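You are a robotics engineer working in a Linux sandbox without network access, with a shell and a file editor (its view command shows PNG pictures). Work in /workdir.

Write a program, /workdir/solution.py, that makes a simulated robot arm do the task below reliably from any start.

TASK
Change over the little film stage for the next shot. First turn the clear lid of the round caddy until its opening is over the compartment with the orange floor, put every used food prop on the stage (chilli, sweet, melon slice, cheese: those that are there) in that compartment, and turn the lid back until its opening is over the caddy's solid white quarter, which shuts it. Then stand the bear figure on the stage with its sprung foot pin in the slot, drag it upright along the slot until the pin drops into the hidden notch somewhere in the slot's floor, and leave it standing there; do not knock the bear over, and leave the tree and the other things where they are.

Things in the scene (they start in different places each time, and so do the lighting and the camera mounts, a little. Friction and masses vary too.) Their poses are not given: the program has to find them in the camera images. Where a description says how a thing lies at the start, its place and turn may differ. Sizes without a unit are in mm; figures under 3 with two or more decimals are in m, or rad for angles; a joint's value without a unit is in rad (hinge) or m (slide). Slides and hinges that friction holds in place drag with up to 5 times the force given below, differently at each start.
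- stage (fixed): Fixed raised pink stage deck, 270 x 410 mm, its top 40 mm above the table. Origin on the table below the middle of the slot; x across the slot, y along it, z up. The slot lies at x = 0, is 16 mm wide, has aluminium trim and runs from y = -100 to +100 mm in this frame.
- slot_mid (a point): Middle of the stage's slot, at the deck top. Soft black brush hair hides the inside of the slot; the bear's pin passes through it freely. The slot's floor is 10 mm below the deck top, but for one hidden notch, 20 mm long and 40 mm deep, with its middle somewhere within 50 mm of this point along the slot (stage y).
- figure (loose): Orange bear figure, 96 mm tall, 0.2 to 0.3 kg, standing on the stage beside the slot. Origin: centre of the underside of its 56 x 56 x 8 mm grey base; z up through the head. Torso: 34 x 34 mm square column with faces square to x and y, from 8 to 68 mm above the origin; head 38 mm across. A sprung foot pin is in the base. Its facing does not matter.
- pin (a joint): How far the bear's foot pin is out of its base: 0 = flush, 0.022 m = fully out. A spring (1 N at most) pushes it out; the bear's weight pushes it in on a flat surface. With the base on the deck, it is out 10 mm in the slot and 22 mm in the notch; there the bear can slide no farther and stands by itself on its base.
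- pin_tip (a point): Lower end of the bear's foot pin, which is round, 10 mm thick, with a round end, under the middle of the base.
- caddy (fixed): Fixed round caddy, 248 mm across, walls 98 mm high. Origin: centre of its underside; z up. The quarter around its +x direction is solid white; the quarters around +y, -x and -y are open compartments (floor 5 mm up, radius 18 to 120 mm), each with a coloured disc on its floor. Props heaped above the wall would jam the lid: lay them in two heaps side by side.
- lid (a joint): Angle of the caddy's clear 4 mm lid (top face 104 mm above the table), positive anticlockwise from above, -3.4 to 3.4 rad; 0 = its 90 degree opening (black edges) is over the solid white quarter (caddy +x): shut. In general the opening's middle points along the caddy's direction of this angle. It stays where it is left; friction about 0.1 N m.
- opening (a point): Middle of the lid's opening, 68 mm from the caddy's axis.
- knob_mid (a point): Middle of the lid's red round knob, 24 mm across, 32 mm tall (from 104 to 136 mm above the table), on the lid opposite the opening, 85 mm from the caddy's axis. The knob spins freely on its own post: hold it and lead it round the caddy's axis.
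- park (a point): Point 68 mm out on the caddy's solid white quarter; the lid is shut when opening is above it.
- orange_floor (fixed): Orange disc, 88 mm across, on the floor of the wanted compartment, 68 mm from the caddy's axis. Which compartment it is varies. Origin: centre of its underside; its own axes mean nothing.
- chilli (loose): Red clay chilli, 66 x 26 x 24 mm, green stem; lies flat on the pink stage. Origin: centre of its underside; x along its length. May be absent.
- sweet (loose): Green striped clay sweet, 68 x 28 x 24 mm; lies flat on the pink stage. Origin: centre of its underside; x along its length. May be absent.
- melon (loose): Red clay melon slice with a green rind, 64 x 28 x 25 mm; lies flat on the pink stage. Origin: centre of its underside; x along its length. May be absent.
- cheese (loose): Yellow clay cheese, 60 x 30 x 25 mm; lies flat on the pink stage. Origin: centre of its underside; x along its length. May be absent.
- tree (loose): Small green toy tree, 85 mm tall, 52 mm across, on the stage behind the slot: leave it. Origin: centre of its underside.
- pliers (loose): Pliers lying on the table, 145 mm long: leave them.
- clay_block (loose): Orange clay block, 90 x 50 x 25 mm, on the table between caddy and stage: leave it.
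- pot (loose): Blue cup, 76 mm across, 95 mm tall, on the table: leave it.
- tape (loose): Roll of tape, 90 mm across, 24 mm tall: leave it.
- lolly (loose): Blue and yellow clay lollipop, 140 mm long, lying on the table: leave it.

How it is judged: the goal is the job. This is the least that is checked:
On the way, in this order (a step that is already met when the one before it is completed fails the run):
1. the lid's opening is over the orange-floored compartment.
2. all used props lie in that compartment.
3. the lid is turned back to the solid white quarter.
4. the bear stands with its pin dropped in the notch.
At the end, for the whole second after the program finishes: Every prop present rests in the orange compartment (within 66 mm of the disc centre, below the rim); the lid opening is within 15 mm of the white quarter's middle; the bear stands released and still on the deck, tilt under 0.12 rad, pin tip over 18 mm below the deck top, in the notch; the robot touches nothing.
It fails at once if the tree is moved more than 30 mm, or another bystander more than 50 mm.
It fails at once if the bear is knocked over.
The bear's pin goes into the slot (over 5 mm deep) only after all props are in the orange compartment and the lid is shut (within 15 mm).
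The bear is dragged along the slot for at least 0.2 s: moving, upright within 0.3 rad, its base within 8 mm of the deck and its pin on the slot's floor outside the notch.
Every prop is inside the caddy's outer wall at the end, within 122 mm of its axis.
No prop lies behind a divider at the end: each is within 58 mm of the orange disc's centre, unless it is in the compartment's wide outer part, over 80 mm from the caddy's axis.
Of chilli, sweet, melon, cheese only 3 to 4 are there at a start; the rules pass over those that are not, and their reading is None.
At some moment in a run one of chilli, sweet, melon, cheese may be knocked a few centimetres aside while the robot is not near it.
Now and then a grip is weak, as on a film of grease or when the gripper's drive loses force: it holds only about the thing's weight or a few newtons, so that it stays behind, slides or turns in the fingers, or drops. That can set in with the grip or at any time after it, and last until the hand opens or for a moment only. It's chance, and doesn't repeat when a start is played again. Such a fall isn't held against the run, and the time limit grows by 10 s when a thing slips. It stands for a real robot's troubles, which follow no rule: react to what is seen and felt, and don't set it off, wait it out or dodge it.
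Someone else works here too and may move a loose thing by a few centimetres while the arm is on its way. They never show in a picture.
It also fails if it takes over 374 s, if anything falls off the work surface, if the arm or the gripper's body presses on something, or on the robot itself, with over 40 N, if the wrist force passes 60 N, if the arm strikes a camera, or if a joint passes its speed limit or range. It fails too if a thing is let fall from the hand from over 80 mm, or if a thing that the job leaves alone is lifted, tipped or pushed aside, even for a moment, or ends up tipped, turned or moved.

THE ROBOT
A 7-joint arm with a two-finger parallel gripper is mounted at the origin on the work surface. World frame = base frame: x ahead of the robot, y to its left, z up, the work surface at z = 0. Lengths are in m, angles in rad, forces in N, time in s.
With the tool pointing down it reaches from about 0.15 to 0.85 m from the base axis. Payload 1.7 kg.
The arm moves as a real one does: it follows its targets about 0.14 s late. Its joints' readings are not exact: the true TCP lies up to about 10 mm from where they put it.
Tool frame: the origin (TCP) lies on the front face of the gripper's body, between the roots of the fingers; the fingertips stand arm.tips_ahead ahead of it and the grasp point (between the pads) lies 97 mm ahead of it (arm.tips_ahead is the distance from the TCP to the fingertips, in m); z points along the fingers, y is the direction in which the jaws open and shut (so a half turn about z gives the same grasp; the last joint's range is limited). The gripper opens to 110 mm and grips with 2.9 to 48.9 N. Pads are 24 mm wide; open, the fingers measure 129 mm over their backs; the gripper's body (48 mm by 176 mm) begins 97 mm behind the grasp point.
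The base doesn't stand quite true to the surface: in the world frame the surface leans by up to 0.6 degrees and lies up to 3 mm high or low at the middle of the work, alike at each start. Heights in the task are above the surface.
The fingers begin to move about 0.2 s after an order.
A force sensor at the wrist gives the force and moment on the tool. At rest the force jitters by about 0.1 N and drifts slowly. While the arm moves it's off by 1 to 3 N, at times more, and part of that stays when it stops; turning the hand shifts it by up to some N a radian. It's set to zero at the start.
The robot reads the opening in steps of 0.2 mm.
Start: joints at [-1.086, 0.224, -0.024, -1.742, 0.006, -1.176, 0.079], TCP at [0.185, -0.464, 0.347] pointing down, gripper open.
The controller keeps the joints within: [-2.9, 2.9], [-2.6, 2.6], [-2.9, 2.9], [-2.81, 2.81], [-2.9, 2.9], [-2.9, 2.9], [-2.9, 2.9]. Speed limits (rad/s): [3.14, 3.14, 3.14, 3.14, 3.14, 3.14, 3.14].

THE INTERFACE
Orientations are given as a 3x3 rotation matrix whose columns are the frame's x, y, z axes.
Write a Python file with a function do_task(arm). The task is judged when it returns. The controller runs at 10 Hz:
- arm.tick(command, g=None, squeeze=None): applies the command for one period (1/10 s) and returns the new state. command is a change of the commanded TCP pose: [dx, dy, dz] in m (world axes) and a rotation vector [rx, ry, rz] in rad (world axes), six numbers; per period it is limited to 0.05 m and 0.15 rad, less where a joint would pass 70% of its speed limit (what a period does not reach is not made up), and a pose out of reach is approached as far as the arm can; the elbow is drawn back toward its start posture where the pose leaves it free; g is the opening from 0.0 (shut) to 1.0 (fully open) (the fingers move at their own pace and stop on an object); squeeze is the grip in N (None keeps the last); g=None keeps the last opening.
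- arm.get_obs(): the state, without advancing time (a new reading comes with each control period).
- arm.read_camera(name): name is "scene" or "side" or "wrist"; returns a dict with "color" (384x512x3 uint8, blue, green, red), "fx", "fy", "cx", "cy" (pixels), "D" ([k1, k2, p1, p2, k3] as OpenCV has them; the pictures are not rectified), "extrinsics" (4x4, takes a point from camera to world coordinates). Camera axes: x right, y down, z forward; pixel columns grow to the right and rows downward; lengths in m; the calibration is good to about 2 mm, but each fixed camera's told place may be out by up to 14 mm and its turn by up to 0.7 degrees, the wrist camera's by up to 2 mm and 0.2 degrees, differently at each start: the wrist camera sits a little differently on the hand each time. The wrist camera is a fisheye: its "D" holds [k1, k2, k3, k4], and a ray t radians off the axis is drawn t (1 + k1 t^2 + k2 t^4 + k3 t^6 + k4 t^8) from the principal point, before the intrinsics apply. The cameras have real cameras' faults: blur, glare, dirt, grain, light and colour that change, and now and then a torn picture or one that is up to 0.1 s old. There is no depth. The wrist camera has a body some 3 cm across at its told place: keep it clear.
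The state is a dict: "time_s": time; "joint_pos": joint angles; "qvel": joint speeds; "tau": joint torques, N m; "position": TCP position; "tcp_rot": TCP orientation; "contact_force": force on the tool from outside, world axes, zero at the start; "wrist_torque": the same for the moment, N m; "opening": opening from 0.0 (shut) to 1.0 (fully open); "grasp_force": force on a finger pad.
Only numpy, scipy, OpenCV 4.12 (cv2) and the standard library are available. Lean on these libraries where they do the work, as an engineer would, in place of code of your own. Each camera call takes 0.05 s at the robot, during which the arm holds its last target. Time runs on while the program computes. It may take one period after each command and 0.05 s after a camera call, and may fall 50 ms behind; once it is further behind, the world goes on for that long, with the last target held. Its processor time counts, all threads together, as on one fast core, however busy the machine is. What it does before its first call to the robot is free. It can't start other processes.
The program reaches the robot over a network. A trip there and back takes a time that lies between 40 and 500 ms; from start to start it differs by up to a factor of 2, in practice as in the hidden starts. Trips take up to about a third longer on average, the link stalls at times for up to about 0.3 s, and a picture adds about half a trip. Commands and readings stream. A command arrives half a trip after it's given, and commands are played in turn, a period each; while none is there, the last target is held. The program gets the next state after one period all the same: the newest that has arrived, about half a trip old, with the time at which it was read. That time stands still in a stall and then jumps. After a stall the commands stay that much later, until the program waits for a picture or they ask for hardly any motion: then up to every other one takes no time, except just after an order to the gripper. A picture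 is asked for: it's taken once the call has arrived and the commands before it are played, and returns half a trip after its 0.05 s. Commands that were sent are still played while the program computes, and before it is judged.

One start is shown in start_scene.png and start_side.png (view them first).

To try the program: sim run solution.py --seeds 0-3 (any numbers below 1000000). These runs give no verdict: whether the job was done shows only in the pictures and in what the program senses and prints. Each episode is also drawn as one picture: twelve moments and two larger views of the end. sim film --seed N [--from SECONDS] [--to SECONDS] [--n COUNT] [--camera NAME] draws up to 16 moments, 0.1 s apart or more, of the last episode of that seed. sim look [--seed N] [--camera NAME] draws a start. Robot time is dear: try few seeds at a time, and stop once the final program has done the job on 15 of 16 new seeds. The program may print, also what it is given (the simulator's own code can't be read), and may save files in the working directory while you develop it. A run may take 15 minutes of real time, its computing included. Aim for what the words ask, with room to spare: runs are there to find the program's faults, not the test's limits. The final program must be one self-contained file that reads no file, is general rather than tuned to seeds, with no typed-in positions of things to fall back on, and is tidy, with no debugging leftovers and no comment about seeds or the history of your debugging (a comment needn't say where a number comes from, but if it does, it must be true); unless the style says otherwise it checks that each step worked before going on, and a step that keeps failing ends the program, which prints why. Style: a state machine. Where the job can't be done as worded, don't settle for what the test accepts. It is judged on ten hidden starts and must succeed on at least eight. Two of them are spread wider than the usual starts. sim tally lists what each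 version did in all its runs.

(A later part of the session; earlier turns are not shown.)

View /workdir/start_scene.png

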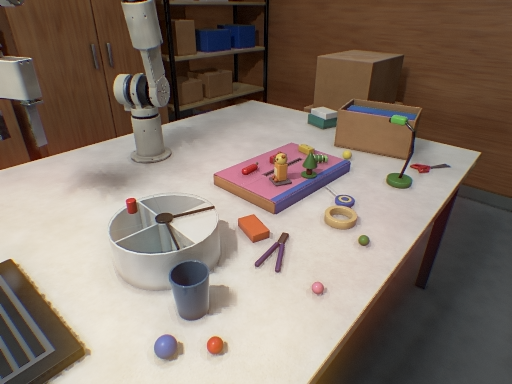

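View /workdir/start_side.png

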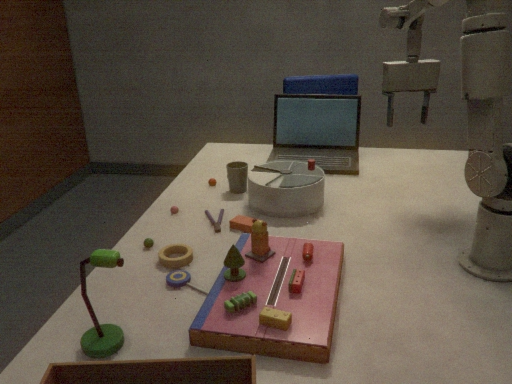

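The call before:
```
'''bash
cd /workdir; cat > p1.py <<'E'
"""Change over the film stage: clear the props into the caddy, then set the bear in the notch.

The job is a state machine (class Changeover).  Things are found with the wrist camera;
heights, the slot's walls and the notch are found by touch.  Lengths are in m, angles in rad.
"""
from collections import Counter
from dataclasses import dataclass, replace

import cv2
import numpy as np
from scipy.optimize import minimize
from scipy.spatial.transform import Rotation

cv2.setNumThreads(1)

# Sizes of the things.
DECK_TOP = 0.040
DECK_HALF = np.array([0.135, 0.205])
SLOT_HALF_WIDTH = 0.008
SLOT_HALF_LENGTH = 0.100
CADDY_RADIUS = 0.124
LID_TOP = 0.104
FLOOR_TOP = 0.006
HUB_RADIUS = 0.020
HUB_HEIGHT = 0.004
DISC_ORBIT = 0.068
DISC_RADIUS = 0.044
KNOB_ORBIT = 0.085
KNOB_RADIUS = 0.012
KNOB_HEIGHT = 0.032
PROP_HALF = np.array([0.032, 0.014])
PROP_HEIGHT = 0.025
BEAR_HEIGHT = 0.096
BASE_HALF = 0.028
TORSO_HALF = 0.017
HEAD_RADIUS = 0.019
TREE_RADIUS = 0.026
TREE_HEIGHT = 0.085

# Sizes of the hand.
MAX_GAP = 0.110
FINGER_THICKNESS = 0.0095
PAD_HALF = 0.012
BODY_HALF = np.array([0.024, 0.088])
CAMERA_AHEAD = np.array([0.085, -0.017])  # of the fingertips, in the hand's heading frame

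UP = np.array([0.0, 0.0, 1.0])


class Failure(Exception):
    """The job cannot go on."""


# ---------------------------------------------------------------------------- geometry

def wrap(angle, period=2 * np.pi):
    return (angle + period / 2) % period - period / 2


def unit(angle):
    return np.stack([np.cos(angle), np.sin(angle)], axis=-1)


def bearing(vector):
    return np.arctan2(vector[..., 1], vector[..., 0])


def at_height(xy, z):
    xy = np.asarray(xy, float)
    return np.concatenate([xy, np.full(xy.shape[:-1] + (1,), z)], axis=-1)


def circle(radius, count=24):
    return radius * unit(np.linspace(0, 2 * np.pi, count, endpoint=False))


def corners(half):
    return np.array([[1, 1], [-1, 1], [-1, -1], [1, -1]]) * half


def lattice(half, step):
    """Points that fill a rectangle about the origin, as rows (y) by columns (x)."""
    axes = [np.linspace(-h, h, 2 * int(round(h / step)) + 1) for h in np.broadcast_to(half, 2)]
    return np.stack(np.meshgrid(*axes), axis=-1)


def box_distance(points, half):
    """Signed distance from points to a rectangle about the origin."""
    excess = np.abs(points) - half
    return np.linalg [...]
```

View /workdir/m.png

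View /workdir/m2.png

```text
d/ex1_1799216581207.pkl
 lid Pose(xy=array([ 0.4103, -0.2461]), yaw=np.float64(1.0733774899765125), z=0.104) 0.4868933837266496 (np.float64(0.629260101796034), np.float64(-0.9415362249988632)) 0.06362493699999994 0.585019919
 lid Pose(xy=array([ 0.4095, -0.2464]), yaw=np.float64(1.0733774899765125), z=0.104) 0.5584025036511577 (np.float64(0.6209788318590544), np.float64(-0.9498174949358429)) 0.038789425000000044 0.5223024349999998
 stage None 0.003552352999999897
 stage None 0.12873516400000007
 stage None 0.11954454699999983
d/ex2_1799216773042.pkl
 lid Pose(xy=array([ 0.5374, -0.177 ]), yaw=np.float64(0.959931088596881), z=0.104) 0.7827788369866893 (np.float64(0.6489214636958879), np.float64(-0.9218748630990099)) 0.025567933000000043 0.479434736
 lid Pose(xy=array([ 0.5388, -0.1755]), yaw=np.float64(0.959931088596881), z=0.104) 0.5485633486785977 (np.float64(0.6384061134295911), np.float64(-0.9323902133653057)) 0.023042980000000046 0.4789729860000005
 stage Pose(xy=array([0.5517, 0.2453]), yaw=np.float64(-0.08227572592577302), z=0.04) 0.1203489470000001
   tree [0.1025 0.005 ] bear (array([-0.0738, -0.1244]), np.float64(-0.7320488431553416)) slot -0.004999999999999977
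    [('green', 2028, 0.97), ('red', 1736, 0.87), ('yellow', 2356, 0.83)] 0.3921229789999998
 stage Pose(xy=array([0.5512, 0.2434]), yaw=np.float64(-0.08813486825668945), z=0.04) 0.15008816399999958
   tree [0.1   0.005] bear (array([-0.0746, -0.1274]), np.float64(-0.7766603114239214)) slot -0.005999999999999978
    [('green', 1956, 0.96), ('red', 1796, 0.9), ('yellow', 2356, 0.85)] 0.4442743260000004
 stage Pose(xy=array([0.5549, 0.2418]), yaw=np.float64(-0.08266202961902372), z=0.04) 0.13140701599999982
   tree [0.0975 0.0075] bear (array([-0.08  , -0.1284]), np.float64(0.7364533458577864)) slot -0.011499999999999982
    [('red', 1884, 0.93), ('green', 1552, 0.88), ('yellow', 2500, 0.85)] 0.41941345299999977
d/ex2_1799216773242.pkl
 lid Pose(xy=array([ 0.4098, -0.3128]), yaw=np.float64(0.7068583470577035), z=0.104) 0.6318922028973821 (np.float64(0.8444462728214177), np.float64(2.415242599616314)) 0.02636691300000038 0.5218564030000001
 lid Pose(xy=array([ 0.4109, -0.3104]), yaw=np.float64(0.715584993317675), z=0.104) 0.5396628524678614 None 0.024972081999999673 0.5370205669999999
 stage Pose(xy=array([0.5483, 0.0534]), yaw=np.float64(-0.20731102859470124), z=0.04) 0.11686588400000009
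   tree [0.1025 0.0075] bear (array([-0.0651, -0.1052]), np.float64(-0.7789430571840494)) slot -0.005499999999999977
    [('red', 1800, 0.98), ('green', 1784, 0.93), ('red', 1440, 0.86), ('yellow', 2192, 0.84)] 0.43341157500000005
 stage Pose(xy=array([0.5466, 0.0597]), yaw=np.float64(-0.19568291454502984), z=0.04) 0.1201273770000002
   tree [0.105 0.   ] bear (array([-0.0639, -0.1147]), np.float64(-0.7182845049124591)) slot -0.0034999999999999754
    [('red', 1680, 0.97), ('green', 1836, 0.94), ('red', 1712, 0.91), ('yellow', 2364, 0.85)] 0.4055261210000003
 stage Pose(xy=array([0.5494, 0.0549]), yaw=np.float64(-0.14929332568737122), z=0.04) 0.1801457700000002
   tree [ 0.1025 -0.005 ] bear (array([-0.0753, -0.1098]), np.float64(-0.7630148533878984)) slot -0.00899999999999998
    [('red', 1792, 0.97), ('green', 1968, 0.93), ('red', 2012, 0.88), ('yellow', 1880, 0.84)] 0.45738176600000013
d/ex2_1799216773979.pkl
 lid Pose(xy=array([ 0.4471, -0.3746]), yaw=np.float64(-0.7417649320975901), z=0.104) 0.9163592007956188 (np.float64(-1.1058687154535063), np.float64(-2.676665042248403)) 0.021385528999999792 0.4535452030000009
 lid Pose(xy=array([ 0.4493, -0.3703]), yaw=np.float64(-0.7679448708775052), z=0.104) 0.6101297073605163 None 0.019961387000000386 0.47637648299999924
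 stage Pose(xy=array([0.5274, 0.1118]), yaw=np.float64(0.22596542229003738), z=0.04) 0.14323385700000024
   tree None bear None slot -0.005999999999999978
    [('red', 1872, 0.95), ('green', 2020, 0.93), ('yellow', 2272, 0.81), ('yellow', 1612, 0.79), ('red', 2112, 0.55), ('red', 1044, 0.53), ('red', 2048, 0.53), ('red', 1936, 0.46), ('red', 1028, 0.46), ('red', 828, 0.45)] 0.6820882679999993
 stage Pose(xy=array([0.5271, 0.1175]), yaw=np.float64(0.23571478742526553), z=0.04) 0.26251506400000046
   tree None bear None slot -0.00949999999999998
    [('green', 1924, 0.97), ('red', 1968, 0.95), ('yellow', 2408, 0.82), ('green', 1524, 0.73), ('red', 2084, 0.54), ('yellow', 1036, 0.53), ('red', 924, 0.49), ('red', 1928, 0.45)] 0.7690752130000007
 stage None 0.23565478000000084
   tree [0.0975 0.0025] bear None slot -0.011999999999999983
    [('green', 1968, 0.95), ('red', 1904, 0.94), ('yellow', 2116, 0.86), ('red', 720, 0.48)] 0.6979752700000006
d/ex2_1799216774598.pkl
 lid Pose(xy=array([ 0.568 , -0.2964]), yaw=np.float64(1.2828170002158323), z=0.104) 0.6590485644586294 (np.float64(0.8389581741975815), np.float64(-0.7318381525973159)) 0.03458742099999945 0.7844193579999992
 lid Pose(xy=array([ 0.5674, -0.2939]), yaw=np.float64(1.2828170002158323), z=0.104) 0.49780844464235346 None 0.028278575999999944 0.6731511389999998
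 stage Pose(xy=array([0.5487, 0.2203]), yaw=np.float64(0.04051198431242658), z=0.04) 0.12495072099999938
   tree [ 0.105 -0.005] bear (array([-0.0327,  0.0375]), np.float64(0.07266102298525823)) slot -0.001999999999999974
    [('red', 1652, 0.97), ('green', 1864, 0.95), ('yellow', 2112, 0.91), ('red', 1712, 0.88)] 0.39481443100000035
 stage None 0.12689271400000024
   tree [ 0.1075 -0.0025] bear (array([-0.0346,  0.0347]), np.float64(0.32032931461724345)) slot -0.005499999999999977
    [('red', 1748, 0.97), ('green', 1880, 0.94), ('red', 1856, 0.9), ('yellow', 2204, 0.9)] 0.4097788340000008
 stage None 0.13623861000000126
   tree [ 0.11   -0.0025] bear (array([-0.0384,  0.0344]), np.float64(0.5869973693952097)) slot -0.0069999999999999785
    [('red', 1848, 0.98), ('green', 1984, 0.93), ('yellow', 2352, 0.93), ('red', 2372, 0.89)] 0.42080301300000045
d/ex2_1799216800979.pkl
 lid Pose(xy=array([ 0.5175, -0.2449]), yaw=np.float64(0.1483529864195181), z=0.104) 0.8239279527389594 (np.float64(0.6922608825009753), np.float64(-0.8785354442939202)) 0.026820843000001204 0.49268738700000014
 lid Pose(xy=array([ 0.5176, -0.2434]), yaw=np.float64(0.13962634015954656), z=0.104) 0.771751116663422 (np.float64(0.6860987422800149), np.float64(-0.8846975845148819)) 0.020860058000000237 0.49984616499999923
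 stage Pose(xy=array([0.5634, 0.2114]), yaw=np.float64(-0.011011937127411687), z=0.04) 0.1132928910000004
   tree [ 0.0975 -0.0025] bear (array([-0.076 ,  0.1014]), np.float64(0.20715605298664197)) slot -0.004499999999999976
    [('red', 1776, 0.95), ('green', 1996, 0.89), ('red', 1932, 0.7)] 0.3701494090000015
 stage Pose(xy=array([0.5632, 0.2099]), yaw=np.float64(-0.019420968478569937), z=0.04) 0.13002852600000026
   tree [0.0975 0.    ] bear (array([-0.0782,  0.1006]), np.float64(0.32796083846808655)) slot -0.007499999999999979
    [('red', 1824, 0.95), ('green', 1968, 0.91), ('red', 2020, 0.82)] 0.41472402900000027
 stage None 0.13295123800000042
   tree [0.0975 0.    ] bear (array([-0.0823,  0.1017]), np.float64(0.32789995996225585)) slot -0.00899999999999998
    [('red', 1900, 0.95), ('green', 1984, 0.91), ('red', 2248, 0.76)] 0.42861175000000173
d/ex2_1799216804070.pkl
 lid Pose(xy=array([ 0.5053, -0.2555]), yaw=np.float64(-0.8115781021773643), z=0.104) 0.5871032611148038 (np.float64(-1.3436047999954845), np.float64(1.797987853594309)) 0.02286095099999841 0.49577127099999885
 lid Pose(xy=array([ 0.5058, -0.254 ]), yaw=np.float64(-0.8115781021773643), z=0.104) 0.5832803679768553 (np.float64(-1.3602381917986792), np.float64(1.7813544617911141)) 0.02044694800000002 0.4888245349999991
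 stage Pose(xy=array([0.5556, 0.2211]), yaw=np.float64(0.18418570279638768), z=0.04) 0.12238607900000176
   tree None bear None slot -0.001999999999999974
    [('red', 1668, 0.98), ('green', 1892, 0.94), ('red', 1516, 0.89), ('yellow', 2204, 0.88), ('green', 2176, 0.8), ('yellow', 780, 0.46)] 0.43349130500000044
 stage None 0.12441159199999774
   tree None bear (array([-0.0572,  0.1576]), np.float64(0.055050750594559106)) slot -0.0024999999999999745
    [('red', 1620, 0.96), ('green', 1960, 0.94), ('red', 1752, 0.91), ('yellow', 2272, 0.84), ('green', 1468, 0.69)] 0.4276908009999971
 stage None 0.17872659000000013
   tree [ 0.1075 -0.0125] bear (array([-0.0607,  0.1601]), np.float64(0.04063059447812167)) slot -0.003999999999999976
    [('red', 1676, 0.97), ('green', 2176, 0.93), ('red', 2148, 0.9), ('yellow', 2460, 0.84)] 0.46463718400000076
d/ex2_1799216804746.pkl
 lid Pose(xy=array([ 0.4529, -0.3358]), yaw=np.float64(0.22689280275926293), z=0.104) 0.49838386261173817 (np.float64(0.7420851053314368), np.float64(-0.8287112214634593)) 0.022843251000001175 0.47259156899999866
 lid Pose(xy=array([ 0.453 , -0.3322]), yaw=np.float64(0.23561944901923448), z=0.104) 0.4800322112717616 None 0.021465598999999003 0.49625034099999965
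 stage Pose(xy=array([0.5721, 0.1716]), yaw=np.float64(0.13194491470985092), z=0.04) 0.1160278539999986
   tree [0.1025 0.0025] bear (array([-0.0841,  0.0186]), np.float64(-0.54074901894798)) slot -0.001999999999999974
    [('green', 1784, 0.99), ('red', 1888, 0.97), ('yellow', 2352, 0.89)] 0.38968872699999935
 stage None 0.15134319499999904
   tree [0.0975 0.    ] bear (array([-0.0862,  0.016 ]), np.float64(-0.5771117928647562)) slot -0.003999999999999976
    [('green', 1748, 0.98), ('red', 1772, 0.95), ('yellow', 2344, 0.88)] 0.4126107869999984
 stage None 0.14235720699999987
   tree [ 0.1    -0.0025] bear (array([-0.0888,  0.0155]), np.float64(-0.5103643401836686)) slot -0.005999999999999978
    [('green', 1568, 0.92), ('yellow', 2428, 0.89), ('red', 1432, 0.84)] 0.413103778
d/ex2_1799216806858.pkl
 lid Pose(xy=array([ 0.6309, -0.5438]), yaw=np.float64(-1.8936822384138479), z=0.104) 0.32510682545921077 None 0.027316965000000692 0.49756046199999915
 lid Pose(xy=array([ 0.5774, -0.252 ]), yaw=np.float64(-0.8377580409572793), z=0.104) 0.6171309226725107 (np.float64(-0.4130643786787286), np.float64(2.7285282749110644)) 0.021347007999999335 0.45961543700000007
 stage Pose(xy=array([0.4482, 0.2338]), yaw=np.float64(-0.06381593195961), z=0.04) 0.10296509200000159
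   tree [0.1    0.0025] bear (array([ 0.0751, -0.0843]), np.float64(-0.6984501100721725)) slot -0.00849999999999998
    [('yellow', 1932, 0.9), ('green', 1864, 0.89), ('red', 1944, 0.83)] 0.36168027200000097
 stage Pose(xy=array([0.4487, 0.2458]), yaw=np.float64(-0.07681723048089449), z=0.04) 0.126010002000001
   tree [ 0.1    -0.0125] bear (array([ 0.0743, -0.1005]), np.float64(-0.6876687993922637)) slot -0.00949999999999998
    [('yellow', 2008, 0.95), ('green', 1812, 0.95), ('red', 1108, 0.74)] 0.38623981299999954
 stage None 0.13350725800000163
   tree None bear (array([ 0.0705, -0.1033]), np.float64(0.7525414595874973)) slot -0.010499999999999982
    [('red', 2072, 0.87), ('green', 1412, 0.69)] 0.37382209200000105
```

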